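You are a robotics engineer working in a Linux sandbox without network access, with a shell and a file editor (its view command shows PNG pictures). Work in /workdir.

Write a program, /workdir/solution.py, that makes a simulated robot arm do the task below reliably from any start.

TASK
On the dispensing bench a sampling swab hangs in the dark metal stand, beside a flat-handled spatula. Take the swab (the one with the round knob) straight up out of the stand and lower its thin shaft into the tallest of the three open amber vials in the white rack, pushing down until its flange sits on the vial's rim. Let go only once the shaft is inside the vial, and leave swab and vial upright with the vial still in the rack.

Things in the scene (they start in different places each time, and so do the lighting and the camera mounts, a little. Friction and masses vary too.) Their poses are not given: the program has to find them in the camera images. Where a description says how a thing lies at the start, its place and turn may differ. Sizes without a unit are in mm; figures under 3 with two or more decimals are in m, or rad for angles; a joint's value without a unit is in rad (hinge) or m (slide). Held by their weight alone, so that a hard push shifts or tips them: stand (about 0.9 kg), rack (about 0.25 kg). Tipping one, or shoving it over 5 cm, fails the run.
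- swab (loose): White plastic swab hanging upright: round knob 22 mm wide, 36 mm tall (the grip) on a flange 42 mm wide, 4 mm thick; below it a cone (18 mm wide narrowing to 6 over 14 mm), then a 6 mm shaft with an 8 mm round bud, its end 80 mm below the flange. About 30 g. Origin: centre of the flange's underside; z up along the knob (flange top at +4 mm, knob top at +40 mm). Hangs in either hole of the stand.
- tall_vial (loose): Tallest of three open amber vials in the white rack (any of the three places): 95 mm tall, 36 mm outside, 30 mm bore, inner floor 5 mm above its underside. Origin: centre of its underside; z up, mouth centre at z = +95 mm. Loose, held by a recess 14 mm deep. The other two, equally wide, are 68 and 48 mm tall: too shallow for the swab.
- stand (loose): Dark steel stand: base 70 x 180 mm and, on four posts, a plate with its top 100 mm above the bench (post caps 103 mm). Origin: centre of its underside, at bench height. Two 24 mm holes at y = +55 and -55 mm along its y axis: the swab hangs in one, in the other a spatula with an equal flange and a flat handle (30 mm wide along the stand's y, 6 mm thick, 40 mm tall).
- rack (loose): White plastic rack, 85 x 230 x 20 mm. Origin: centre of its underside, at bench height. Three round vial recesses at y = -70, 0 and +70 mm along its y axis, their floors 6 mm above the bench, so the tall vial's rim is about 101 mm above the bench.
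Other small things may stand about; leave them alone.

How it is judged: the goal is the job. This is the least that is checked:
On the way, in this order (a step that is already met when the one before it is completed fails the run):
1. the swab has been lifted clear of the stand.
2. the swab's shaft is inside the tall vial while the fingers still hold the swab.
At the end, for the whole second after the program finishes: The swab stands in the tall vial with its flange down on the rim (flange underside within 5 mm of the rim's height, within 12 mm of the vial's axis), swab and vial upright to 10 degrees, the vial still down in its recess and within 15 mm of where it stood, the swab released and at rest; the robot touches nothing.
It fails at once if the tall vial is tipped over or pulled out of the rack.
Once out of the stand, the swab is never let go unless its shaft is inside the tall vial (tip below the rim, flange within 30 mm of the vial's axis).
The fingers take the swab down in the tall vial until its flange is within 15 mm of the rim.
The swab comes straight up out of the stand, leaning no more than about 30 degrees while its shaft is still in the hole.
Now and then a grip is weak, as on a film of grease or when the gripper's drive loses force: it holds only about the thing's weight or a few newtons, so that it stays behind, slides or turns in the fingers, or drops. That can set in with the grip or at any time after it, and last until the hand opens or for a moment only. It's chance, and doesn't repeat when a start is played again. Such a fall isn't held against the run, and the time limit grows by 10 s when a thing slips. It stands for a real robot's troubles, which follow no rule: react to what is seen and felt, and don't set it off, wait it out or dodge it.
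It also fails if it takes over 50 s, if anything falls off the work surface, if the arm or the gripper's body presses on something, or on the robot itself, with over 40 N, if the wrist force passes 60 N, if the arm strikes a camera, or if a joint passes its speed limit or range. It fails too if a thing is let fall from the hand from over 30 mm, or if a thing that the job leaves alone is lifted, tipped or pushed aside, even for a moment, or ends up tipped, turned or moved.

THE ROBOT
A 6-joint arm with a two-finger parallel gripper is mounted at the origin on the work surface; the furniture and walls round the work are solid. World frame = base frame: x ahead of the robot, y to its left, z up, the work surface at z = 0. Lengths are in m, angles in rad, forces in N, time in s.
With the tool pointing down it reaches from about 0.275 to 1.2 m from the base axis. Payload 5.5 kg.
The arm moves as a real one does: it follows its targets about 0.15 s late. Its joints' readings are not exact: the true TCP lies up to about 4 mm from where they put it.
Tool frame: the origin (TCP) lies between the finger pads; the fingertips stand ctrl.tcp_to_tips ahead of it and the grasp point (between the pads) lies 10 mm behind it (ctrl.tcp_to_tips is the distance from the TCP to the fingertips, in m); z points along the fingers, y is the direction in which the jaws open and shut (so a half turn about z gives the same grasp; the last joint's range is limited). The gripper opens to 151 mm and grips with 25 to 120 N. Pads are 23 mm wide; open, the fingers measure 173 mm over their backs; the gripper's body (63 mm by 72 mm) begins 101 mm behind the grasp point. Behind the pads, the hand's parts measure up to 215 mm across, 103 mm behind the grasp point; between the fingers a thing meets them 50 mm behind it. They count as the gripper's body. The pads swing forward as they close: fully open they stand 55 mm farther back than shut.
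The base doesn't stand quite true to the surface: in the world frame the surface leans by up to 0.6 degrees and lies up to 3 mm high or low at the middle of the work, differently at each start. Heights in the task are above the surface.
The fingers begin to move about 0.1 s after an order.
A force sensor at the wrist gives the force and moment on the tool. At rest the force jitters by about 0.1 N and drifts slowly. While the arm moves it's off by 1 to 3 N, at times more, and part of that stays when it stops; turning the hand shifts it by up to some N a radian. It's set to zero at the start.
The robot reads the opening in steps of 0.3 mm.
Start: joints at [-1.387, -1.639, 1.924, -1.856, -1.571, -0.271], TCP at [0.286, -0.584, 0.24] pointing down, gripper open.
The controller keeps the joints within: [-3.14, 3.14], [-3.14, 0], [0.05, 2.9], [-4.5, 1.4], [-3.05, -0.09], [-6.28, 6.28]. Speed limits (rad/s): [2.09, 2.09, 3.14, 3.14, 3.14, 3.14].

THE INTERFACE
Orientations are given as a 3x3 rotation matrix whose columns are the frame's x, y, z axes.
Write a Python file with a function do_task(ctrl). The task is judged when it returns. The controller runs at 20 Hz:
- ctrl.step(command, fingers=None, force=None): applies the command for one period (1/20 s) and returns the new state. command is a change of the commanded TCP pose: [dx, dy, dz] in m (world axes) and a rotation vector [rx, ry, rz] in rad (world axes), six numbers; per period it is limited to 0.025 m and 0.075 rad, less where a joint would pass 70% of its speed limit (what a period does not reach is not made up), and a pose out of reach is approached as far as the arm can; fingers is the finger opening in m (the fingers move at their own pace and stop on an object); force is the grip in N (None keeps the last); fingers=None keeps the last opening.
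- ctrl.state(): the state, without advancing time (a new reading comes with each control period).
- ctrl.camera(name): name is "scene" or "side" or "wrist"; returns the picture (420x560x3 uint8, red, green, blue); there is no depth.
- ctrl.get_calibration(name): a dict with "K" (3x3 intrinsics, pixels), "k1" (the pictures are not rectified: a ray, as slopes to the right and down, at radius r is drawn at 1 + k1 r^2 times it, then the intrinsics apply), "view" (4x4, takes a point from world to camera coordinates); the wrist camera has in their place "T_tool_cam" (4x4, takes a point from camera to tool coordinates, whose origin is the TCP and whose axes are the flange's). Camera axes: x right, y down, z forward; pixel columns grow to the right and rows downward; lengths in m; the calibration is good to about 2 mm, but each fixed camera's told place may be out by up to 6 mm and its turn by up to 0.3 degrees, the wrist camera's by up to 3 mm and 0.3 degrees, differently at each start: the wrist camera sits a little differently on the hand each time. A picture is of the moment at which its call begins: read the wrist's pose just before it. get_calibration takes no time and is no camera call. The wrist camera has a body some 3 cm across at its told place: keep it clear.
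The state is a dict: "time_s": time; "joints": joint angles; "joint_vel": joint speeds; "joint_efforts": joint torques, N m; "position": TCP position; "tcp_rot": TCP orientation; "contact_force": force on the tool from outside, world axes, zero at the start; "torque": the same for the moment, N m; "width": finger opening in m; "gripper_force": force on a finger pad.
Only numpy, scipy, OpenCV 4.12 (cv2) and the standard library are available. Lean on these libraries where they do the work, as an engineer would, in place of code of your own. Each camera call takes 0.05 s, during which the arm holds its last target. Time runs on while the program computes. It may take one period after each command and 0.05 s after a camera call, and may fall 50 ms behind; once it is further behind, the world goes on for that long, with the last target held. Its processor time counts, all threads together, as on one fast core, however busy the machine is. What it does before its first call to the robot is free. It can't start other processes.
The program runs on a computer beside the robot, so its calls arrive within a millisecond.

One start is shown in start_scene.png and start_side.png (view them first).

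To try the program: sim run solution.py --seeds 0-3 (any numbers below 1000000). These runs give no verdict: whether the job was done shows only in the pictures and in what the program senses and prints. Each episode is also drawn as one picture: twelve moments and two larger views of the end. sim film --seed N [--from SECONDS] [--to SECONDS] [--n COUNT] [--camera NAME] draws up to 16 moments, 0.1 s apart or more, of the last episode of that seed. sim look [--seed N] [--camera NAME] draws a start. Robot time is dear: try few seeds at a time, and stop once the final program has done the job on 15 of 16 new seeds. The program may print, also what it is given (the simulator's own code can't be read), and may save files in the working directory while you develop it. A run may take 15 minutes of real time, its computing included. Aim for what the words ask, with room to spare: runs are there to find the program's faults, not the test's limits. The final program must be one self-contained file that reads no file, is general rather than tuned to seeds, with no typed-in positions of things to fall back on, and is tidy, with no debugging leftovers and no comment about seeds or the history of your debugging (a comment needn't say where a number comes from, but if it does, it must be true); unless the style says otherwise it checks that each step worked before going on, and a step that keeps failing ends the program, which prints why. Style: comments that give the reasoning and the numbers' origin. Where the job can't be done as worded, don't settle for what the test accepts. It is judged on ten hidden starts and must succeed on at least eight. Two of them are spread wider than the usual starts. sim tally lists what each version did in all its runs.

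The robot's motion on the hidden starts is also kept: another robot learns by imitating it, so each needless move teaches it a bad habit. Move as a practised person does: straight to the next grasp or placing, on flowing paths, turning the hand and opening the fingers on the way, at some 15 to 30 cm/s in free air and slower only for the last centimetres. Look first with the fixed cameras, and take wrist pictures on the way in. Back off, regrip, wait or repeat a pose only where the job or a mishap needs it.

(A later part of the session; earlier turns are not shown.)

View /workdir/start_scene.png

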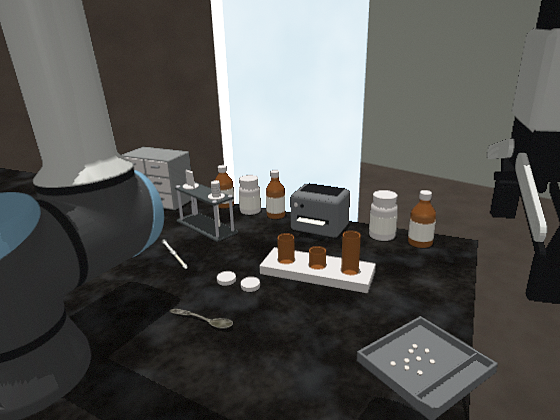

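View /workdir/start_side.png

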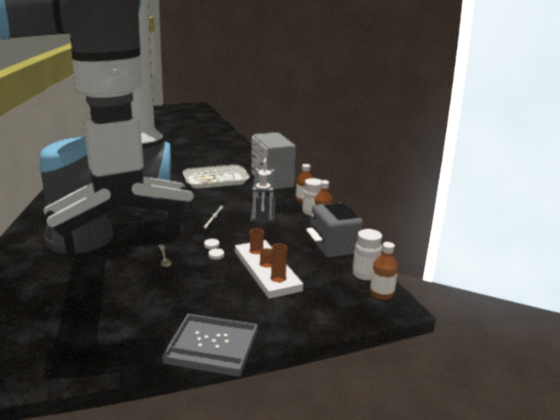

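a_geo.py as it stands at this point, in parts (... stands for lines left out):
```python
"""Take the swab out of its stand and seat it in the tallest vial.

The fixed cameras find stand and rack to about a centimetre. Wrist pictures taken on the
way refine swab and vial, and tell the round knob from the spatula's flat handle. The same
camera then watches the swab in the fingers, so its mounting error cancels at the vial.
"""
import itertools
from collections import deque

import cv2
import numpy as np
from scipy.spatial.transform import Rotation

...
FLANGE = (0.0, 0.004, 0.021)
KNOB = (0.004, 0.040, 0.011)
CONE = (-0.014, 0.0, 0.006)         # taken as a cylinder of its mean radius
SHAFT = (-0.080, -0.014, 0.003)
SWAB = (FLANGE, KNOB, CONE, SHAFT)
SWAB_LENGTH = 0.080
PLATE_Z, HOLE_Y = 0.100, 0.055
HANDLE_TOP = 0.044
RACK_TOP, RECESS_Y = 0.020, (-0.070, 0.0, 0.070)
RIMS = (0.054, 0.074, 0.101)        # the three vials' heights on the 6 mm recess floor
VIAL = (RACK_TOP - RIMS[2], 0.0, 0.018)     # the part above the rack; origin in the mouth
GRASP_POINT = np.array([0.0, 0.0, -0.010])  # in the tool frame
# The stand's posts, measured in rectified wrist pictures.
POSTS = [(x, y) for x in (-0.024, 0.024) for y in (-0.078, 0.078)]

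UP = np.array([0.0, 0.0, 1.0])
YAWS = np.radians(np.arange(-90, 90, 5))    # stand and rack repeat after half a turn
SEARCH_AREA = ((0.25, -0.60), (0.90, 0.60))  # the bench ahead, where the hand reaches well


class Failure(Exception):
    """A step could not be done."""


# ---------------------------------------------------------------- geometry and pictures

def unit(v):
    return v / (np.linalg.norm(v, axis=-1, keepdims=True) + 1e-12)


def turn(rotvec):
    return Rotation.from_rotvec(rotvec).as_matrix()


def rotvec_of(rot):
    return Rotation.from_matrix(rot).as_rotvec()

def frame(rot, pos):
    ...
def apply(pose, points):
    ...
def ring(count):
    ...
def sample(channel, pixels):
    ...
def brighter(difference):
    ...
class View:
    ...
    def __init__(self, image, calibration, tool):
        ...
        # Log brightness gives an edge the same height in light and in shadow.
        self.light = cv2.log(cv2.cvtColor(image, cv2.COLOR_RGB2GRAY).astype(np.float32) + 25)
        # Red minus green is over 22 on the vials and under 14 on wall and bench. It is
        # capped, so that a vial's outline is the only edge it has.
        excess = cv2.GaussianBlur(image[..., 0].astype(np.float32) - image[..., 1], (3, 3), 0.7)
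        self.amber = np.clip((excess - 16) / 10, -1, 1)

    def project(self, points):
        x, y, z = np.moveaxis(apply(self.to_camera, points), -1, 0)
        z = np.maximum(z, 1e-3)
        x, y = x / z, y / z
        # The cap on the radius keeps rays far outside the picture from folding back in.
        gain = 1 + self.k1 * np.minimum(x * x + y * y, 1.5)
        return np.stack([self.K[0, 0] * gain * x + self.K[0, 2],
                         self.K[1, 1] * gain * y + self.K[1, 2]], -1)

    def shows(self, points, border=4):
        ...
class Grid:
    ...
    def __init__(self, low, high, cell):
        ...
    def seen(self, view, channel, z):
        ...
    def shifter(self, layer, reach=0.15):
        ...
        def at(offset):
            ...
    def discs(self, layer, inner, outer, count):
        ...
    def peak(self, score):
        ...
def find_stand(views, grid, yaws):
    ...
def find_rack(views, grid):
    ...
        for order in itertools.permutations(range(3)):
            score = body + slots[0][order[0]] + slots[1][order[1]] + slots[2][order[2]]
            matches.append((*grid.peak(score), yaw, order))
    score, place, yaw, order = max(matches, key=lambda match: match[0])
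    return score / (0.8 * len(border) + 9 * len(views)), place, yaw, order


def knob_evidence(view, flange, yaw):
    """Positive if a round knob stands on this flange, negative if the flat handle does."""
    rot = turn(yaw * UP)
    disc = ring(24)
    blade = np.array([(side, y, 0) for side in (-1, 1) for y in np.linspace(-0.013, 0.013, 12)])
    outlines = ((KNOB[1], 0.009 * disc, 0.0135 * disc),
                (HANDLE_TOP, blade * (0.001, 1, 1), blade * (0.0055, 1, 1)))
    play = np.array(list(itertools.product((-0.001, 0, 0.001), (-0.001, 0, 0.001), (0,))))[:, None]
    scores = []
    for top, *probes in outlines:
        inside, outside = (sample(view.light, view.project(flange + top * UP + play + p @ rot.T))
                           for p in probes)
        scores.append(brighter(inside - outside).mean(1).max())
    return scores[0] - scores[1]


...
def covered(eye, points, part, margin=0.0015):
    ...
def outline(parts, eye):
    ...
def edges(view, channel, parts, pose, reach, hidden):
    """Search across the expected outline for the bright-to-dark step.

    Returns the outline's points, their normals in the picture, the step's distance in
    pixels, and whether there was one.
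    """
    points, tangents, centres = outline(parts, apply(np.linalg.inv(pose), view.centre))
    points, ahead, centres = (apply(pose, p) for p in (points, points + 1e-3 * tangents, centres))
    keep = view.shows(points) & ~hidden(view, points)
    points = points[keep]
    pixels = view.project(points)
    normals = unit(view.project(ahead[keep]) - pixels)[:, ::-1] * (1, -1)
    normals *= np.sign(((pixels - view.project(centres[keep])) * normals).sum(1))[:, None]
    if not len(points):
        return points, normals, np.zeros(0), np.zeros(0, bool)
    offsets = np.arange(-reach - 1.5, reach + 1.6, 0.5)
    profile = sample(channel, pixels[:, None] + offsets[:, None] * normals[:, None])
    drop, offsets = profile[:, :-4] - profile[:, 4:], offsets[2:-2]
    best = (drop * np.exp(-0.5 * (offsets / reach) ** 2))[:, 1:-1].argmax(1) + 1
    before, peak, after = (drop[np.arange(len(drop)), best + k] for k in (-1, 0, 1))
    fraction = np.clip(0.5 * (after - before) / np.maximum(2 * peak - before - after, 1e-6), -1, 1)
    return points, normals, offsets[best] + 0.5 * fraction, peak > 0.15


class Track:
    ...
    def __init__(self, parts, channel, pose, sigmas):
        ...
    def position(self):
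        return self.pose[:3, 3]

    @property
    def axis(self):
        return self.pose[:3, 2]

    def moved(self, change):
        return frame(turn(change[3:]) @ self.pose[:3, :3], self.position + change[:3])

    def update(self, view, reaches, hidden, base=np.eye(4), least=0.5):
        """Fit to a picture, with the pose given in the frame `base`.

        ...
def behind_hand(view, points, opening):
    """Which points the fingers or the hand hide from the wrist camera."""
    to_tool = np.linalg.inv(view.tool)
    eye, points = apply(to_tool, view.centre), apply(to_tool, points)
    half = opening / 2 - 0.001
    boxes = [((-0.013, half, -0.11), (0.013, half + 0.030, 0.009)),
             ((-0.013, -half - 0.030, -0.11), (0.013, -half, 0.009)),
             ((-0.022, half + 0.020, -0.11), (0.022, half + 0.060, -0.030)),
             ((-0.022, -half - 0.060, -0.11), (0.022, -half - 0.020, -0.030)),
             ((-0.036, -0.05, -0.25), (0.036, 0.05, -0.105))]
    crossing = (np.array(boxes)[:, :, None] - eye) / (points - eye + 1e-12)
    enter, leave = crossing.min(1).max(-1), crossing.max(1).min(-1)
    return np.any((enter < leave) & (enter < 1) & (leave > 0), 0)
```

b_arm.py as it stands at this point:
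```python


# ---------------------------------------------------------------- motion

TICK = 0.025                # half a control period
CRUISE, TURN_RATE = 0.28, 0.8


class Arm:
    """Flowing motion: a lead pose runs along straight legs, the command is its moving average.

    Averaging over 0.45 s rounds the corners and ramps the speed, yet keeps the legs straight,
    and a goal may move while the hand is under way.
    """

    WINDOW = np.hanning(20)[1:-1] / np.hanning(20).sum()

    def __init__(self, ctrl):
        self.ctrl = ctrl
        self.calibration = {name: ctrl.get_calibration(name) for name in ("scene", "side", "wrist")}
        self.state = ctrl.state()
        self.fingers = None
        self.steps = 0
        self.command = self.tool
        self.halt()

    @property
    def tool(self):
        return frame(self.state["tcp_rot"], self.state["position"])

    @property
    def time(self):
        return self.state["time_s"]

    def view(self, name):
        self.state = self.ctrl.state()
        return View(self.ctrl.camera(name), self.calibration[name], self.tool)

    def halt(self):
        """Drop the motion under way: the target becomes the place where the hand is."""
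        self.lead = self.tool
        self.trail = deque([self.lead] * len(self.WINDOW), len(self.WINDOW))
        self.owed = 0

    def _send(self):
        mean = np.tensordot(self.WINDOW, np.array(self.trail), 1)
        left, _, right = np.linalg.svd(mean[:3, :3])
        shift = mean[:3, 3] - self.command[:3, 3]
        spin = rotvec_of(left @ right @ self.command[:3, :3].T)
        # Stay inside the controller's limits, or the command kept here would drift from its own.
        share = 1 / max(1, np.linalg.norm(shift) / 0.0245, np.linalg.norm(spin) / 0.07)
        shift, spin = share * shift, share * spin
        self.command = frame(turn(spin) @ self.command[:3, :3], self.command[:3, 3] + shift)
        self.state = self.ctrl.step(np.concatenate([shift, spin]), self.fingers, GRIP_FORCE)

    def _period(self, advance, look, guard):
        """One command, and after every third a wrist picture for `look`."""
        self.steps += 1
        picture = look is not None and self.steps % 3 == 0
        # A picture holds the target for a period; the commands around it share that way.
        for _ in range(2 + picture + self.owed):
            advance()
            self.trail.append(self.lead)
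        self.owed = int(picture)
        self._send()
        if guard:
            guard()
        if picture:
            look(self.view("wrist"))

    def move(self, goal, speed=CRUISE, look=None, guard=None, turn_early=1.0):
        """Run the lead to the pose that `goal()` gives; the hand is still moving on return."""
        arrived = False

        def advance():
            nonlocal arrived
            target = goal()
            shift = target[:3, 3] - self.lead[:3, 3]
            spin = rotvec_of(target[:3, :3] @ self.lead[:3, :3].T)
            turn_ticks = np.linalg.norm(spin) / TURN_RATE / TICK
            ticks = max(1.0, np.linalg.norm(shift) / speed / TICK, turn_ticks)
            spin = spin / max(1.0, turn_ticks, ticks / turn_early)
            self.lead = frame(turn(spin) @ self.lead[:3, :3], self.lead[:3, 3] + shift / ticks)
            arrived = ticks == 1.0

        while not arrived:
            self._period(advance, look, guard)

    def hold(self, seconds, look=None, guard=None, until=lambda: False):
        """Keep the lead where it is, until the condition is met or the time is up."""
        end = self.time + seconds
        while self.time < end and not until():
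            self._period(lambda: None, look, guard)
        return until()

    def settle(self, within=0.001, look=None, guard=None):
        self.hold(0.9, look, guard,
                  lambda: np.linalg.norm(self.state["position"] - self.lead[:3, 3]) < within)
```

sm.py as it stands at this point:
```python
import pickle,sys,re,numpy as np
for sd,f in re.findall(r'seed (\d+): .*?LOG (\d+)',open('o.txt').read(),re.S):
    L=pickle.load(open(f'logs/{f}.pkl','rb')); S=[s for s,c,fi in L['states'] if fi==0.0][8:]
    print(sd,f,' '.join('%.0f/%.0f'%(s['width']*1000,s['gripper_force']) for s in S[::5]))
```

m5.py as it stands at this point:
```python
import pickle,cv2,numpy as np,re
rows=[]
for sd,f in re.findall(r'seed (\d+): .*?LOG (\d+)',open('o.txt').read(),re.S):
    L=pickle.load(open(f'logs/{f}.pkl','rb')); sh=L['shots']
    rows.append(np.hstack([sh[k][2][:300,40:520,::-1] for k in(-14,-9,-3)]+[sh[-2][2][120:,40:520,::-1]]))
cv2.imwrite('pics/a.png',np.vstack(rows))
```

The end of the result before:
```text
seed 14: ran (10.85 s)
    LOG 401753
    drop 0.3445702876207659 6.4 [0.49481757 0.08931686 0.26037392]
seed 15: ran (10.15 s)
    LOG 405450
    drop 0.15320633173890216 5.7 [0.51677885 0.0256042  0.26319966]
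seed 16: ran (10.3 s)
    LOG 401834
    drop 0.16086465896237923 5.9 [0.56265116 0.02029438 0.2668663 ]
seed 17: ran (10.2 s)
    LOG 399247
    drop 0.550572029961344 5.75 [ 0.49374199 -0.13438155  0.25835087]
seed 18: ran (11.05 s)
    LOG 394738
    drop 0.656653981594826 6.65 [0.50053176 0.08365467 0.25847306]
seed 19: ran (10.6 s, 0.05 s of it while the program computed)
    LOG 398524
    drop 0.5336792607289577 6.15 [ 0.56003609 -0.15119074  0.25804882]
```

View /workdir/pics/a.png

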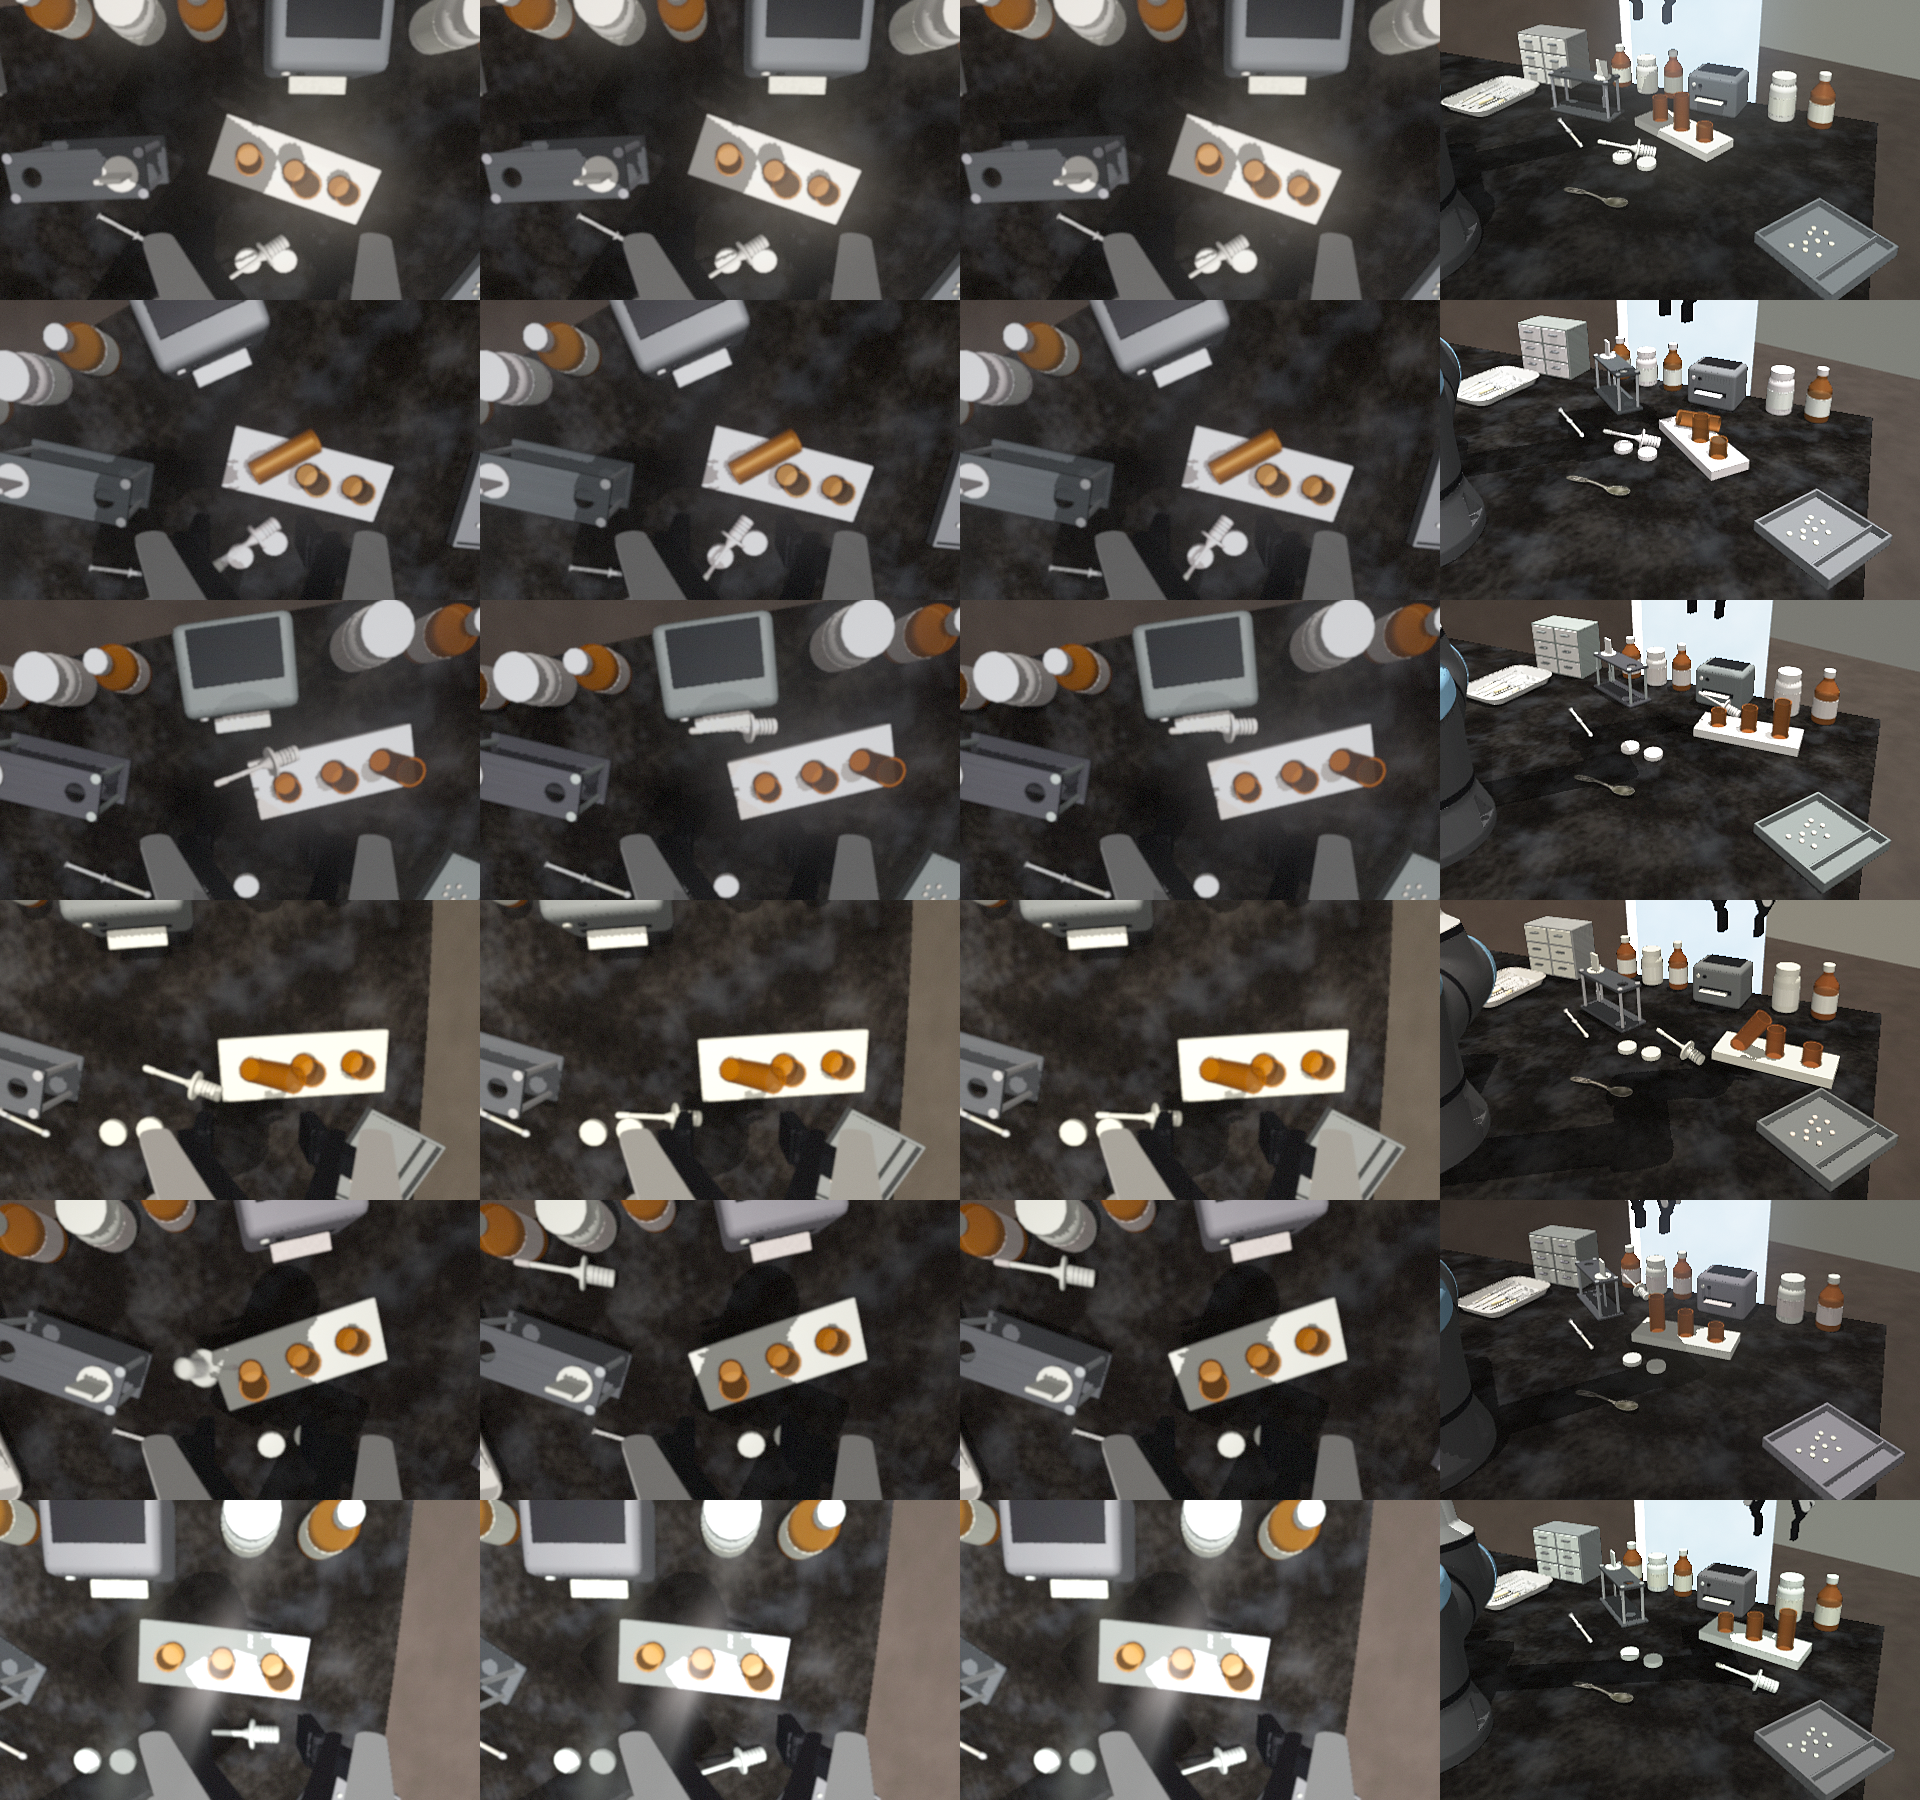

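```bash
cd /workdir; python3 - <<'E'
s=open('a_geo.py').read()
s=s.replace('''GRASP_POINT = np.array([0.0, 0.0, -0.010])  # in the tool frame
''','''# A fallen swab rests on the edges of its flange and knob, with the shaft in the air.
REST_TILT = np.arctan2(FLANGE[2] - KNOB[2], KNOB[1] - KNOB[0])
REST_HEIGHT = FLANGE[2] * np.cos(REST_TILT) + FLANGE[1] * np.sin(REST_TILT)
''')
s=s.replace('''class Failure(Exception):
    """A step could not be done."""
''','''class Failure(Exception):
    """The job cannot go on."""


class Mishap(Exception):
    """The fingers are without the swab; it has to be found and taken again."""


class Contact(Exception):
    """The hand, or what it holds, has touched something."""
''')
s=s.replace('''def knob_evidence(''','''def lying_pose(place, heading):
    """A swab at rest on the bench, its knob pointing along the heading."""
    rot = turn(heading * UP) @ turn((0, np.pi / 2 + REST_TILT, 0))
    return frame(rot, place + REST_HEIGHT * UP)


def find_fallen(view, grid):
    """Score (1 at best) and pose of the best match of a swab lying on the bench."""
    # Probes as (along the axis, across it): a point on the swab and those just beside it.
    probes = [((z, 0), [(z, -0.009), (z, 0.009)]) for z in (-0.022, -0.038, -0.054, -0.070)]
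    for side in (-1, 1):
        probes += [((z, 0.006 * side), [(z, 0.017 * side)]) for z in (0.018, 0.032)]
        probes += [((0.034, 0.005 * side), [(0.048, 0.005 * side)]),
                   ((0.002, 0.016 * side), [(-0.012, 0.016 * side), (0.016, 0.017 * side)])]
    # Each probe is read from the picture as mapped at the height of its point on the axis.
    layers = {z: grid.shifter(grid.seen(view, view.light, REST_HEIGHT - z * np.sin(REST_TILT)))
              for z in {inside[0] for inside, _ in probes}}
    matches = []
    for heading in np.radians(np.arange(0, 360, 6)):
        plan = lying_pose(np.zeros(3), heading)[:2, [2, 1]]
        score = 0
        for inside, beside in probes:
            at = layers[inside[0]]
            step = at(plan @ inside) - np.max([at(plan @ p) for p in beside], 0)
            score = score + np.clip(step / 0.4, -1, 1)
        matches.append((*grid.peak(score / len(probes)), heading))
    score, place, heading = max(matches, key=lambda match: match[0])
    return score, lying_pose(place, heading)


def knob_evidence(''')
s=s.replace('''        if not len(points)''','''        if not len(points)''')
open('a_geo.py','w').write(s)
s=open('b_arm.py').read()
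s=s.replace("CRUISE, TURN_RATE = 0.28, 0.8","CRUISE, TURN_RATE = 0.28, 0.9\nGRIP_FORCE = 40.0")
s=s.replace("self.fingers = None\n","self.fingers = None\n        self.force = GRIP_FORCE\n").replace("self.fingers, GRIP_FORCE)","self.fingers, self.force)")
open('b_arm.py','w').write(s)
E
cat > c_task.py <<'E'


# ---------------------------------------------------------------- the job

OPENING = 0.048         # 13 mm to spare on each side of the knob
GRASP_HEIGHT = 0.019    # TCP over the flange's underside: the fingertips stay 7 mm off the flange
CLEARANCE = 0.035       # the swab's tip over plate and rim, enough for the rounded corners
CREEP = 0.012           # m/s into a contact, which stiffens by some 20 N/mm
LIMP = 5.0              # N on a pad, below which the fingers barely hold the swab's weight
BUMP = 10.0             # N, well above the force sensor's errors in motion
ATTEMPTS = 5


def pointing(towards, lean=0.0):
    """The hand pointing down, camera side along `towards`, its body leaning that way."""
    side = unit(towards * (1, 1, 0))
    return turn(lean * np.cross(UP, side)) @ np.column_stack([side, np.cross(-UP, side), -UP])


def upright(position, sigma):
    """A track for a flange that lies flat, as in the stand or on the vial."""
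    return Track((FLANGE,), "light", frame(np.eye(3), position), [*sigma, 0.003, 0.003, 0.003])


class Job:
    def __init__(self, ctrl):
        self.bench = Grid(*SEARCH_AREA, 0.004)
        self.arm = Arm(ctrl)
        self.flanges = None     # the two in the stand, once the wrist camera has them
        self.evidence = 0.0     # positive if the second of them carries the knob
        self.swab = None        # in the world, while it is not in the fingers
        self.held = None        # in the tool frame, while it is
        self.where = "stand"
        self.rest_force = np.zeros(3)

    # -- looking

    def hidden(self, view, points):
        return behind_hand(view, points, self.arm.state["width"])

    def fixed_views(self):
        return [self.arm.view("scene"), self.arm.view("side")]

    def survey(self):
        """Find rack, tall vial and stand with the fixed cameras."""
        views = self.fixed_views()
        score, self.rack, yaw, order = find_rack(views, Grid(*SEARCH_AREA, 0.006))
        if score < 0.55:
            raise Failure("the rack with its three vials is not to be seen")
        mouths = [self.rack + turn(yaw * UP) @ (0, y, RIMS[k]) for y, k in zip(RECESS_Y, order)]
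        mouth = mouths.pop(order.index(2))
        self.vial = Track((VIAL,), "amber", frame(np.eye(3), mouth),
                          [0.008, 0.008, 0.004, 0.006, 0.006, 0.006])
        self.neighbours = [other - mouth for other in mouths]
        score, self.stand, self.stand_yaw = find_stand(views, self.bench, YAWS)
        if score < 0.45:
            # The robot's shoulder may hide the stand; it swings aside as the arm comes over.
            self.arm.fingers = OPENING
            over = frame(pointing(self.rack), self.rack + self.arm.tool[2, 3] * UP)
            self.arm.move(lambda: over, guard=self.feel)
            _, self.stand, self.stand_yaw = find_stand(self.fixed_views(), self.bench, YAWS)

    def watch_stand(self, view):
        if self.flanges is None:
            if not view.shows(self.stand + PLATE_Z * UP):
                return
            near = Grid(self.stand[:2] - 0.13, self.stand[:2] + 0.13, 0.002)
            score, place, yaw = find_stand([view], near, self.stand_yaw + np.radians(range(-12, 13, 2)))
            if score < 0.7:
                return
            self.stand, self.stand_yaw = place, yaw
            self.flanges = [upright(place + turn(yaw * UP) @ (0, y, PLATE_Z), (0.005, 0.005, 0.004))
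                            for y in (-HOLE_Y, HOLE_Y)]
        if min([flange.update(view, (4, 2), self.hidden) for flange in self.flanges]) >= 0.5:
            first, second = (knob_evidence(view, f.position, self.stand_yaw) for f in self.flanges)
            self.evidence += second - first
        self.swab = self.flanges[int(self.evidence > 0)]

    def watch_swab(self, view):
        return self.swab.update(view, (4, 2), self.hidden)

    def watch_vial(self, view):
        if not view.shows(self.vial.position, 20):
            return 0.0

        def hidden(view, points):
            mask = self.hidden(view, points)
            for offset in self.neighbours:
                mouth = self.vial.position + offset
                mask |= covered(view.centre - mouth, points - mouth, (RACK_TOP - mouth[2], 0, VIAL[2]))
            if self.held:
                to_swab = np.linalg.inv(view.tool @ self.held.pose)
                for part in SWAB:
                    mask |= covered(apply(to_swab, view.centre), apply(to_swab, points), part, 0.003)
            return mask

        # The joints' error changes along the way, so the nearest pictures should count most.
        self.vial.loosen(0.0005)
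        reaches = (10, 4, 2) if self.vial.sightings < 2 else (4, 2)
        return self.vial.update(view, reaches, hidden, least=0.65)

    def watch_grip(self, view):
        """Follow the swab in the fingers; a new pose must fit clearly better than the old."""
        share = self.held.update(view, (2, 2), self.hidden, view.tool, least=0.7)
        if share >= 0.7:
            return
        # Between flat pads it can slide along its axis and swing about the jaws' axis.
        jaws = np.array([0.0, 1.0, 0.0])
        pivot = np.array([0.0, self.held.position[1], -0.005])
        ways = np.array([[*(0.012 * self.held.axis), 0, 0, 0],
                         [*(0.1 * np.cross(jaws, self.held.position - pivot)), *(0.1 * jaws)]])
        slipped = copy.copy(self.held)
        slipped.covariance = slipped.covariance + ways.T @ ways
        least = max(0.7, share + 0.2)
        if slipped.update(view, (10, 4, 2), self.hidden, view.tool, least) >= least:
            self.held = slipped

    def watch_carry(self, view):
        self.watch_grip(view)
        self.watch_vial(view)

    def stands_in_vial(self, view):
        """White flange and knob where the amber mouth was, and the vial still under them."""
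        mouth = self.vial.position
        swab = np.vstack([0.010 * ring(8) + 0.003 * UP, np.linspace(0.008, 0.032, 4)[:, None] * UP])
        facing = unit((view.centre - mouth) * (1, 1, 0))
        wall = 0.014 * facing + np.linspace(-0.075, -0.055, 4)[:, None] * UP
        swab, wall = (view.project(mouth + points)[None] for points in (swab, wall))
        white = (sample(view.amber, swab) < 0) & (sample(view.light, swab) > np.percentile(view.light[::4, ::4], 25) + 0.4)
        return white.mean() > 0.7 and sample(view.amber, wall).mean() > 0

    # -- feeling

    def feel(self, limit=BUMP):
        if np.linalg.norm(self.arm.state["contact_force"] - self.rest_force) > limit:
            raise Contact

    def feel_grip(self):
        # The fingers are ordered shut, so they run together as soon as the knob is gone.
        if self.arm.state["width"] < 1.5 * KNOB[2]:
            raise Mishap("the swab slipped out of the fingers")

    def feel_carry(self):
        self.feel_grip()
        self.feel()

    # -- handling

    def in_hand(self):
        return self.arm.tool @ self.held.pose

    def placing(self, point, along=0.0):
        """The tool pose that stands the held swab upright with a point of its axis there."""
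        rot, axis = self.carry_rot, self.carry_rot @ self.held.axis
        # Under 3 degrees the lean is as much the picture's as the swab's, and does no harm.
        if axis[2] < np.cos(np.radians(3)):
            rot = turn(unit(np.cross(axis, UP)) * np.arccos(axis[2])) @ rot
        return frame(rot, point - rot @ (self.held.position + along * self.held.axis))

    def reach_stand(self):
        """Fly to the stand, telling swab from spatula on the way."""
        arm = self.arm
        arm.fingers = OPENING
        for _ in range(2):
            # With the jaws along the line from rack to stand and the camera outward, both
            # come into view early, and the hand need not turn again.
            outward = np.cross(self.stand - self.rack, UP)
            self.carry_rot = pointing(outward * np.sign(outward @ self.stand))

            def above():
                place = self.swab.position if self.swab else self.stand + PLATE_Z * UP
                return frame(self.carry_rot, place + 0.09 * UP)

            arm.move(above, look=self.watch_stand, guard=self.feel, turn_early=1.8)
            if arm.hold(1.0, self.watch_stand, until=lambda: abs(self.evidence) > 0.6):
                arm.move(above, look=self.watch_stand, guard=self.feel)
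                self.hole = self.swab.position.copy()
                self.spatula = self.flanges[int(self.evidence <= 0)].position
                return
            self.flanges, self.swab, self.evidence = None, None, 0.0
            score, place, yaw = find_stand([arm.view("wrist")], Grid(*SEARCH_AREA, 0.003), YAWS)
            if score < 0.6:
                _, place, yaw = find_stand(self.fixed_views(), self.bench, YAWS)
            self.stand, self.stand_yaw = place, yaw
        raise Failure("the wrist camera cannot make out the swab in the stand")

    def close(self):
        """Shut the fingers and check that it is the knob that stops them."""
        arm = self.arm
        arm.fingers = 0.0
        widths = deque([np.inf], 2)

        def stopped():
            widths.append(arm.state["width"])
            return widths[1] < 0.028 and (widths[0] - widths[1] < 0.001 or arm.state["gripper_force"] > 30)

        arm.hold(0.8, until=stopped)
        if not 1.5 * KNOB[2] < arm.state["width"] < 2.3 * KNOB[2]:
            raise Mishap("the fingers did not close on the knob")
        # The jaws centre the swab, by a few mm at most, and pictures of it correct the rest.
        self.held = Track(SWAB, "light", np.linalg.inv(arm.tool) @ self.swab.pose,
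                          [0.0015, 0.003, 0.001, 0.01, 0.015, 0.01])

    def open(self):
        self.arm.fingers, self.held = OPENING, None
        if not self.arm.hold(0.8, until=lambda: self.arm.state["width"] > 0.034):
            raise Failure("the fingers do not open")

    def take_upright(self):
        """Come down round the knob of the standing swab and grip it."""
        arm = self.arm

        def over(height):
            return lambda: frame(self.carry_rot, self.swab.position + height * UP)

        if arm.lead[2, 3] > self.swab.position[2] + 0.05:
            arm.move(over(0.05), 0.18, self.watch_swab, self.feel)
        arm.move(over(GRASP_HEIGHT), 0.10, guard=self.feel)
        arm.settle(0.003, guard=self.feel)
        self.close()

    def set_down(self, seat, overtravel):
        """Lower the held swab until its flange is felt to land on the seat."""
        arm = self.arm
        recent = deque([arm.state["contact_force"][2]] * 8, 8)

        def landing():
            self.feel_grip()
            recent.append(arm.state["contact_force"][2])
            near = self.in_hand()[2, 3] - seat[2] < 0.007
            if recent[-1] - np.median(recent) > (2.5 if near else BUMP) or recent[-1] - self.rest_force[2] > BUMP:
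                raise Contact

        try:
            if (arm.lead @ self.held.pose)[2, 3] > seat[2] + 0.005:
                arm.move(lambda: self.placing(seat + 0.005 * UP), 0.13, self.watch_grip, landing)
            if overtravel:
                # A weak grip lets the knob slide instead of showing a force, hence the end stop.
                stop = self.placing(seat - overtravel * UP)
                arm.move(lambda: stop, CREEP, guard=landing)
            arm.settle(guard=landing)
        except Contact:
            arm.halt()
        return self.in_hand()[2, 3] - seat[2] < 0.010

    def lift_from_stand(self):
        """Straight up; if the grip gives while the shaft is deep in the hole, put it back."""
        arm = self.arm
        start, grip = arm.tool[:3, 3], self.held.position
        self.hole = self.swab.position.copy()

        def holding():
            self.feel_grip()
            giving = arm.state["gripper_force"] < LIMP or np.linalg.norm(self.held.position - grip) > 0.008
            if giving and arm.tool[2, 3] - start[2] < 0.4 * SWAB_LENGTH:
                arm.halt()
                self.watch_grip(arm.view("wrist"))
                self.set_down(self.hole, 0)
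                raise Mishap("the grip is too weak")
            self.feel(2 * BUMP)

        def clear():
            rise = self.hole[2] + SWAB_LENGTH + CLEARANCE - (frame(self.carry_rot, start) @ self.held.pose)[2, 3]
            return frame(self.carry_rot, start + rise * UP)

        holding()
        arm.move(clear, 0.2, self.watch_grip, holding)
        # Arch over the spatula's handle if it stands in the way.
        way = (self.vial.position - self.hole) * (1, 1, 0)
        share = np.clip((self.spatula - self.hole) @ way / (way @ way), 0, 1)
        passing = self.hole + share * way
        if np.linalg.norm(passing - self.spatula) < 0.05:
            crest = passing + (HANDLE_TOP + CLEARANCE) * UP
            arm.move(lambda: self.placing(crest, -SWAB_LENGTH), CRUISE, self.watch_carry, self.feel_carry)

    def insert(self):
        """Carry the swab over the vial, lower it in and push it home."""
        arm = self.arm

        def tip_over(height):
            return lambda: self.placing(self.vial.position + height * UP, -SWAB_LENGTH)

        for _ in range(3):
            seen = self.vial.sightings
            arm.move(tip_over(CLEARANCE), CRUISE, self.watch_carry, self.feel_carry)
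            if not arm.hold(1.5, self.watch_carry, self.feel_carry, lambda: self.vial.sightings > seen):
                raise Failure("the tall vial is not where it was seen")
            try:
                arm.move(tip_over(-0.010), 0.11, self.watch_carry, self.feel_carry)
                if self.set_down(self.vial.position, 0.008):
                    return
            except Contact:
                arm.halt()
            print("The swab struck something on its way in; raising it to look again.")
            raised = frame(arm.lead[:3, :3], arm.lead[:3, 3] + (tip_over(CLEARANCE)()[2, 3] - arm.lead[2, 3]) * UP)
            arm.move(lambda: raised, 0.15, self.watch_grip, self.feel_grip)
            self.vial.loosen(0.004)
        raise Failure("the swab does not go into the vial")

    def withdraw(self):
        """Let go, back out along the fingers and see that the swab stays in the vial."""
        arm = self.arm
        self.open()
        away = frame(arm.lead[:3, :3], arm.lead[:3, 3] - 0.065 * arm.lead[:3, 2])
        arm.move(lambda: away, 0.18)
        arm.settle(0.004)
        if not self.stands_in_vial(arm.view("wrist")):
            raise Mishap("the swab is not standing in the vial")

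    # -- after a mishap

    def find_again(self):
        """Look for the swab in the stand, in the vial, and then on the bench."""
        arm = self.arm
        if self.where == "bench" or self.held is None or np.linalg.norm(arm.lead[:2, 3] - self.hole[:2]) < 0.02 or np.linalg.norm(arm.lead[:2, 3] - self.vial.position[:2]) < 0.02:
            arm.halt()
        else:
            arm.brake()
        self.open()
        arm.settle(0.003)
        here = arm.lead[:3, 3]
        if self.where != "bench" or here[2] > 0.1:
            view = arm.view("wrist")
            self.swab = upright(self.hole, (0.003, 0.003, 0.001))
            if self.swab.update(view, (6, 3, 2), self.hidden, least=0.7) >= 0.7:
                return "stand"
        outward = unit(here * (1, 1, 0))
        if np.linalg.norm(here[:2] - self.vial.position[:2]) < 0.05 and self.stands_in_vial(arm.view("wrist")):
            self.swab = upright(self.vial.position, (0.003, 0.003, 0.001))
            return "vial"
        # The hand hides the bench behind it, so the lookouts lie towards the robot's base.
        rot = pointing(outward)
        risen = frame(arm.lead[:3, :3], np.array([*here[:2], max(here[2], 0.2)]))
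        arm.move(lambda: risen, 0.2)
        for back, aside in ((0.10, 0), (0.20, -0.15), (0.20, 0.15), (0, 0.2), (0, -0.2)):
            radius = max(np.hypot(*here[:2]) - back, 0.32)
            lookout = frame(rot, radius * outward + aside * np.cross(UP, outward) + 0.28 * UP)
            arm.move(lambda: lookout, guard=self.feel)
            arm.settle(0.003)
            if self.spot_fallen():
                return "bench"
        raise Failure("the swab is lost, or lies where it cannot be made out")

    def spot_fallen(self):
        """True once two pictures running show the swab lying in the same place."""
        last = None
        for _ in range(8):
            view = self.arm.view("wrist")
            score, pose = find_fallen(view, Grid(view.centre[:2] - 0.33, view.centre[:2] + 0.33, 0.003))
            self.swab = Track(SWAB, "light", pose, [0.004, 0.004, 0.004, 0.05, 0.05, 0.08])
            if score < 0.5 or self.swab.update(view, (5, 3, 2), self.hidden) < 0.5:
                return False
            if last is not None and np.linalg.norm(self.swab.position - last) < 0.002:
                return True
            last = self.swab.position
            self.arm.hold(0.2)
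        return False

    def room_for(self, pose):
        """Whether arm and hand fit at this pose, beside the base, the stand and the vials."""
        # The wrist's centre lies some 0.39 m behind the TCP and cannot come nearer the base.
        if np.hypot(*apply(pose, -0.39 * UP)[:2]) < 0.29:
            return False
        hand = apply(pose, np.array([(x * half, y, -z) for x in (-1, 1) for y in (-0.03, 0.03)
                                     for z, half in ((0.02, 0.012), (0.05, 0.022), (0.08, 0.022), (0.11, 0.036), (0.15, 0.036))]))
        tops = [(self.hole, 0.045), (self.spatula + HANDLE_TOP * UP, 0.045), (self.stand + PLATE_Z * UP, 0.045),
                *((self.vial.position + offset, 0.025) for offset in (0, *self.neighbours))]
        return not any(np.any((np.linalg.norm(hand[:, :2] - top[:2], axis=1) < radius) & (hand[:, 2] < top[2] + 0.005))
                       for top, radius in tops)

    def take_fallen(self):
        """Grip the lying swab's knob with the hand leaning over its end, and stand it up."""
        arm = self.arm
        # The more the hand leans now, the less it has to lean with the swab upright. The
        # camera goes on the upper side, where it is clear of the bench and sees the shaft.
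        def grasp(lean, back=0.0):
            rot = pointing(-self.swab.axis, -lean)
            # 3 mm over the knob's axis, the pads' lower corners stay 4 mm off the bench.
            return frame(rot, apply(self.swab.pose, 0.025 * UP) + 0.003 * UP - back * rot[:, 2])

        leans = [lean for lean in np.radians((45, 35, 25, 15))
                 if self.room_for(grasp(lean)) and self.room_for(grasp(lean, 0.06))]
        if not leans:
            raise Failure("the fallen swab lies where the hand has no room")
        lean = leans[min(self.bumps, len(leans) - 1)]
        # Turn at a height that clears everything on the bench, then come straight down.
        def high():
            pose = grasp(lean, 0.05)
            return frame(pose[:3, :3], np.array([*pose[:2, 3], 0.19]))

        arm.fingers = 0.040
        arm.move(high, look=self.watch_swab, guard=self.feel)
        try:
            arm.move(lambda: grasp(lean, 0.05), 0.15, self.watch_swab, self.feel)
            arm.move(lambda: grasp(lean, 0.012), 0.06, self.watch_swab, self.feel)
            self.rest_force = arm.state["contact_force"]
            arm.move(lambda: grasp(lean), 0.02, guard=lambda: self.feel(5))
            arm.settle(guard=lambda: self.feel(5))
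        except Contact:
            arm.halt()
            if np.linalg.norm(arm.tool[:3, 3] - grasp(lean)[:3, 3]) > 0.010:
                self.bumps += 1
                raise Mishap("something is in the hand's way") from None
            eased = frame(arm.lead[:3, :3], arm.lead[:3, 3] + 0.002 * UP)
            arm.move(lambda: eased)
            arm.settle()
        self.close()
        lifted = frame(arm.lead[:3, :3], np.array([*arm.lead[:2, 3], 0.20]))
        arm.move(lambda: lifted, 0.2, self.watch_grip, self.feel_grip)
        # At the vial the hand leans away from the stand. It gets there by way of pointing
        # down, so that the wrist never comes near its limits.
        away = unit((self.rack - self.stand) * (1, 1, 0))
        self.carry_rot = pointing(away, np.arccos(-self.held.axis[2]))
        midway = frame(pointing(unit(lifted[:3, 0] * (1, 1, 0)) + 1.001 * away),
                       np.array([*(lifted[:2, 3] + self.vial.position[:2]) / 2, 0.27]))
        arm.move(lambda: midway, CRUISE, self.watch_grip, self.feel_grip)
        self.vial.loosen(0.003)
        arm.move(lambda: self.placing(self.vial.position + 2 * CLEARANCE * UP, -SWAB_LENGTH),
                 CRUISE, self.watch_grip, self.feel_grip)
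        self.rest_force = arm.state["contact_force"]

    bumps = 0

    def run(self):
        self.survey()
        self.reach_stand()
        for _ in range(ATTEMPTS):
            try:
                if self.where == "bench":
                    self.take_fallen()
                    self.insert()
                elif self.where == "stand":
                    self.take_upright()
                    self.lift_from_stand()
                    self.insert()
                else:
                    self.take_upright()
                    self.set_down(self.vial.position, 0.008)
                self.withdraw()
                return
            except Mishap as mishap:
                print(f"At {self.arm.time:.1f} s {mishap}.")
                self.where = self.find_again()
        raise Failure(f"the swab was not placed in {ATTEMPTS} attempts")


def do_task(ctrl):
    job = Job(ctrl)
    try:
        job.run()
        print("The swab stands in the tall vial.")
    except (Failure, Contact) as failure:
        job.arm.halt()
        job.arm.hold(0.2)
        print(f"Stopped: {str(failure) or 'the hand ran into something'}.")
E
python3 - <<'E'
s=open('a_geo.py').read()
s=s.replace("import itertools","import copy\nimport itertools")
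s=s.replace('''    def moved(self, change):''','''    def loosen(self, sigma):
        self.covariance = self.covariance + np.diag([sigma ** 2] * 3 + [0] * 3)

    def moved(self, change):''')
open('a_geo.py','w').write(s)
s=open('b_arm.py').read()
s=s.replace('''    def _send(self):''','''    def brake(self):
        """Come to a stop gently: the lead falls back to the middle of its own trail."""
        self.lead = self.trail[len(self.trail) * 3 // 4]

    def _send(self):''')
open('b_arm.py','w').write(s)
E
cat a_geo.py b_arm.py c_task.py > solution.py
cat > t4.py <<'E'
from solution import *
import pickle,re,time
ims=[]
for sd,f in re.findall(r'seed (\d+): .*?LOG (\d+)',open('o.txt').read(),re.S):
    L=pickle.load(open(f'logs/{f}.pkl','rb')); n,s,im=L['shots'][-3]; v=View(im,L['cal'][n],frame(s['tcp_rot'],s['position']))
    t=time.time(); sc,pose=find_fallen(v,Grid(v.centre[:2]-.33,v.centre[:2]+.33,.003)); t=time.time()-t
    tr=Track(SWAB,'light',pose,[.004,.004,.004,.05,.05,.08]); hid=lambda v,p:behind_hand(v,p,.06); sh=tr.update(v,(5,3,2),hid,least=0)
    print(sd,round(sc,2),round(sh,2),tr.position.round(4),tr.axis.round(2),round(t,2))
    x=cv2.resize(im[...,::-1],None,fx=4,fy=4); P=edges(v,v.light,SWAB,tr.pose,2,hid)[0]
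    for q in v.project(P): cv2.circle(x,tuple(np.int32(q*4+2)),1,(0,255,0),-1)
    c=np.int32(v.project(tr.position)*4); x=cv2.getRectSubPix(x,(600,600),(float(c[0]),float(c[1]))); ims.append(x)
cv2.imwrite('pics/a.png',np.vstack([np.hstack(ims[:3]),np.hstack(ims[3:])]))
E
python3 t4.py
```

View /workdir/pics/a.png

```text
14 0.74 0.0 [ 0.8898 -0.082   0.0213] [ 0.94  0.2  -0.27] 0.23
15 0.71 0.89 [ 0.4082 -0.0687  0.0236] [ 0.69 -0.68 -0.25] 0.19
16 0.69 0.76 [ 0.6416 -0.0987  0.022 ] [ 0.17 -0.95 -0.26] 0.18
17 0.91 0.5 [0.3755 0.083  0.0204] [-0.36 -0.89 -0.28] 0.19
18 1.0 1.0 [0.6134 0.1844 0.0212] [-0.14 -0.96 -0.26] 0.15
19 0.94 0.0 [ 0.4632 -0.3064  0.0213] [ 0.48 -0.83 -0.27] 0.19
```

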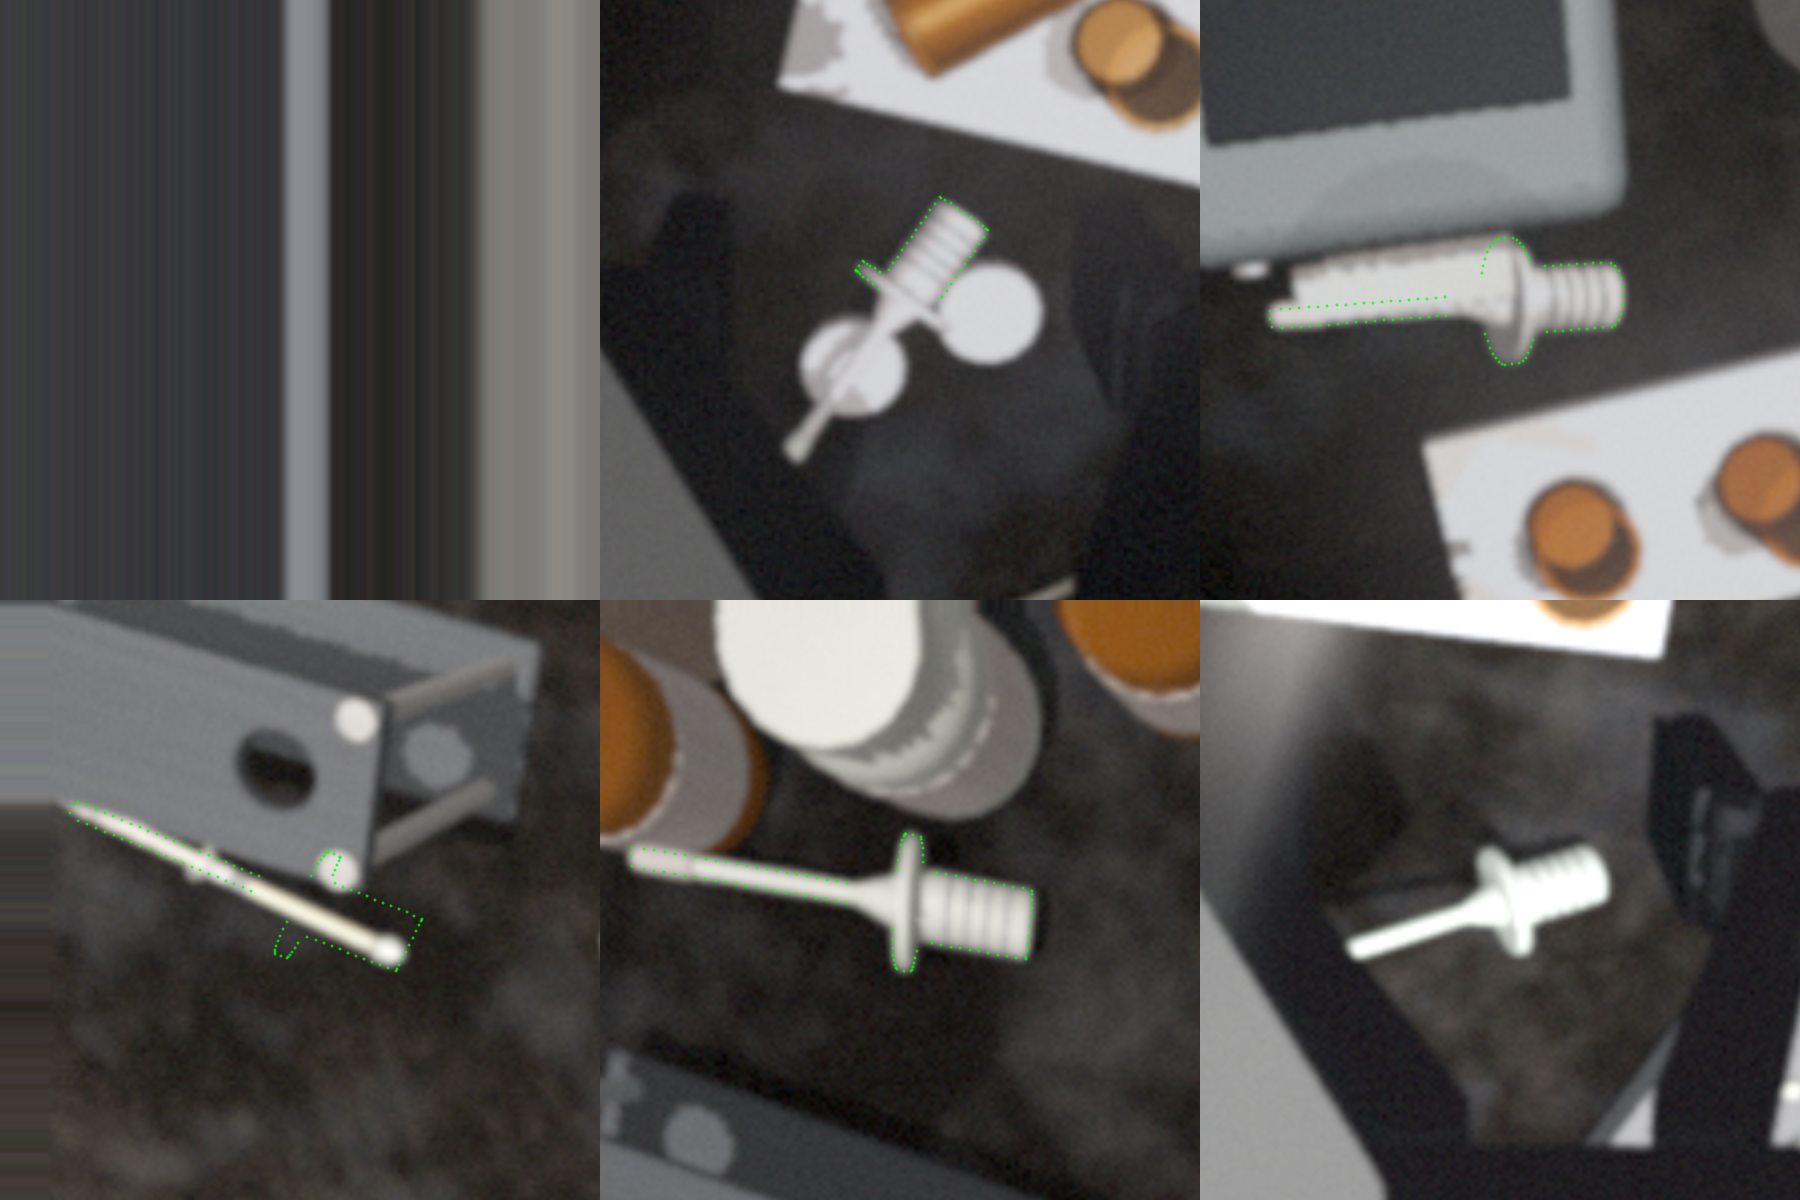

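```bash
cd /workdir; python3 - <<'E'
s=open('a_geo.py').read()
s=s.replace("((-0.036, -0.05, -0.25), (0.036, 0.05, -0.105))","((-0.031, -0.05, -0.25), (0.031, 0.05, -0.140))")
s=s.replace('''            score = score + np.clip(step / 0.4, -1, 1)
        matches.append((*grid.peak(score / len(probes)), heading))''','''            score = score + np.clip(step / 0.6, -1, 1)
            dimmest = np.minimum(dimmest, at(plan @ inside))
        matches.append((*grid.peak(score / len(probes) * (visible & (dimmest > view.white))), heading))''')
s=s.replace('''        score = 0
        for inside, beside''','''        score, dimmest = 0, np.inf
        for inside, beside''')
s=s.replace('''    matches = []
    for heading in''','''    visible = view.shows(grid.points, 15)
    matches = []
    for heading in''')
s=s.replace('''    def project(self''','''    @property
    def white(self):
        """A brightness that white plastic exceeds even in shadow: twice the dark bench's."""
        return np.percentile(self.light[::4, ::4], 25) + np.log(2)

    def project(self''')
s=s.replace("    visible = view.shows(grid.points, 15)","    visible, white = view.shows(grid.points, 15), view.white").replace("dimmest > view.white","dimmest > white")
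open('a_geo.py','w').write(s)
s=open('c_task.py').read()
s=s.replace("np.percentile(view.light[::4, ::4], 25) + 0.4","view.white")
open('c_task.py','w').write(s)
E
cat a_geo.py b_arm.py c_task.py > solution.py; python3 t4.py; cat > t5.py <<'E'
# replay in-hand tracking and the end check on the logged runs
from solution import *
import pickle,types
np.set_printoptions(precision=1,suppress=True)
for f in '397528 404612 406645 398471 404733 395479 394795 404328 407313 392617 405093 386202 401500 406294'.split():
    L=pickle.load(open(f'logs/{f}.pkl','rb')); cl=[s for s,c,fi in L['states'] if fi==0.0]
    J=Job.__new__(Job); J.arm=types.SimpleNamespace(state=None)
    J.held=Track(SWAB,'light',frame(np.diag([1.,-1,-1]),[0,0,.019]),[0.002, 0.003, 0.001, 0.01, 0.015, 0.01]); out=[]
    for n,s,im in L['shots']:
        v=View(im,L['cal'][n],frame(s['tcp_rot'],s['position']))
        if cl[0]['time_s']<s['time_s']<cl[-1]['time_s'] and s['width']>.017:
            J.arm.state=s; h=J.held; sh=copy.copy(h).update(v,(2,2),J.hidden,v.tool,2); J.watch_grip(v); out.append('%.0f%s'%(sh*100,'*' if h is not J.held else ''))
    J.vial=types.SimpleNamespace(position=cl[-1]['position']-.018*UP)
    print(f,J.held.position*1000,np.degrees(J.held.axis[:2]),' '.join(out),J.stands_in_vial(v),'white>%.0f'%(np.exp(v.white)-25),'flange',np.exp(sample(v.light,v.project(J.vial.position+.012*ring(8))[None]).min()).round()-25)
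E
python3 t5.py
```

```text
14 0.56 0.0 [0.3768 0.089  0.0213] [-0.3  -0.92 -0.27] 0.27
15 0.62 0.66 [ 0.4074 -0.0683  0.0224] [ 0.68 -0.69 -0.25] 0.24
16 0.64 0.76 [ 0.6416 -0.0987  0.022 ] [ 0.17 -0.95 -0.26] 0.23
17 0.53 0.41 [ 0.482  -0.239   0.0213] [-0.24  0.93 -0.27] 0.2
18 0.99 1.0 [0.6135 0.1848 0.0205] [-0.14 -0.95 -0.26] 0.19
19 0.48 0.31 [ 0.6829 -0.0798  0.0214] [-0.96 -0.01 -0.29] 0.19
397528 [ 0.2  0.5 19.7] [-0.2  0.1] 67 72 86 86 90 81 95 95 95 60 0 0 50 75 65 70 65 True white>73 flange 81.0
404612 [-0.4 -2.1 20.2] [ 0.8 -0.5] 85 90 100 95 100 95 89 100 94 89 94 100 83 67 78 78 True white>79 flange 115.0
406645 [-1.4  0.7 19.5] [0.2 0.1] 68 79 90 95 89 95 89 70 65 60 68 55 0 63 True white>69 flange 102.0
398471 [-0.1 -0.3 19.3] [ 0.3 -0. ] 95 95 100 95 95 80 75 70 95 95 80 55 55 60 75 55 55 0 True white>75 flange 84.0
404733 [-0.1  0.  19.5] [ 1.3 -0.2] 95 100 95 100 100 100 95 100 100 100 100 74 68 74 68 63 True white>81 flange 99.0
395479 [-1.   0.7 19.4] [ 0.2 -0.2] 89 88 100 82 71 76 71 76 82 71 94 100 0 0 0 0 0 True white>67 flange 87.0
394795 [-0.4  0.8 19.4] [ 1.2 -0.1] 95 100 95 95 100 100 100 58 84 74 74 63 0 0 58 74 68 68 68 True white>75 flange 134.0
404328 [ 0.1 -0.8 19.3] [0.4 0.1] 89 84 100 95 89 74 95 85 70 65 55 65 55 60 55 True white>97 flange 138.0
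407313 [-1.  -0.6 20.1] [ 0.2 -0.2] 94 94 94 88 88 100 76 100 94 100 100 100 100 67 67 56 0 71 True white>99 flange 123.0
392617 [-1.4  1.5 20.2] [ 0.7 -0.3] 94 94 100 100 94 88 94 76 76 94 94 71 0 82 82 76 71 True white>83 flange 132.0
405093 [-0.1 -2.2 19.4] [ 0.6 -0.1] 85 75 85 70 90 89 95 100 84 74 68 58 68 0 0 58 True white>113 flange 172.0
386202 [-0.4  1.  19.1] [ 0.2 -0. ] 95 64 False white>73 flange 69.0
401500 [-0.6 -0.3 19.5] [ 0.5 -0.2] 85 74 95 94 76 82 82 94 74 68 95 95 95 63 63 68 68 True white>107 flange 138.0
406294 [-0.9  1.6 19.6] [ 0.1 -0.1] 95 94 94 100 100 94 94 0 83 95 100 0 0 63 0 0 63 True white>125 flange 159.0
```

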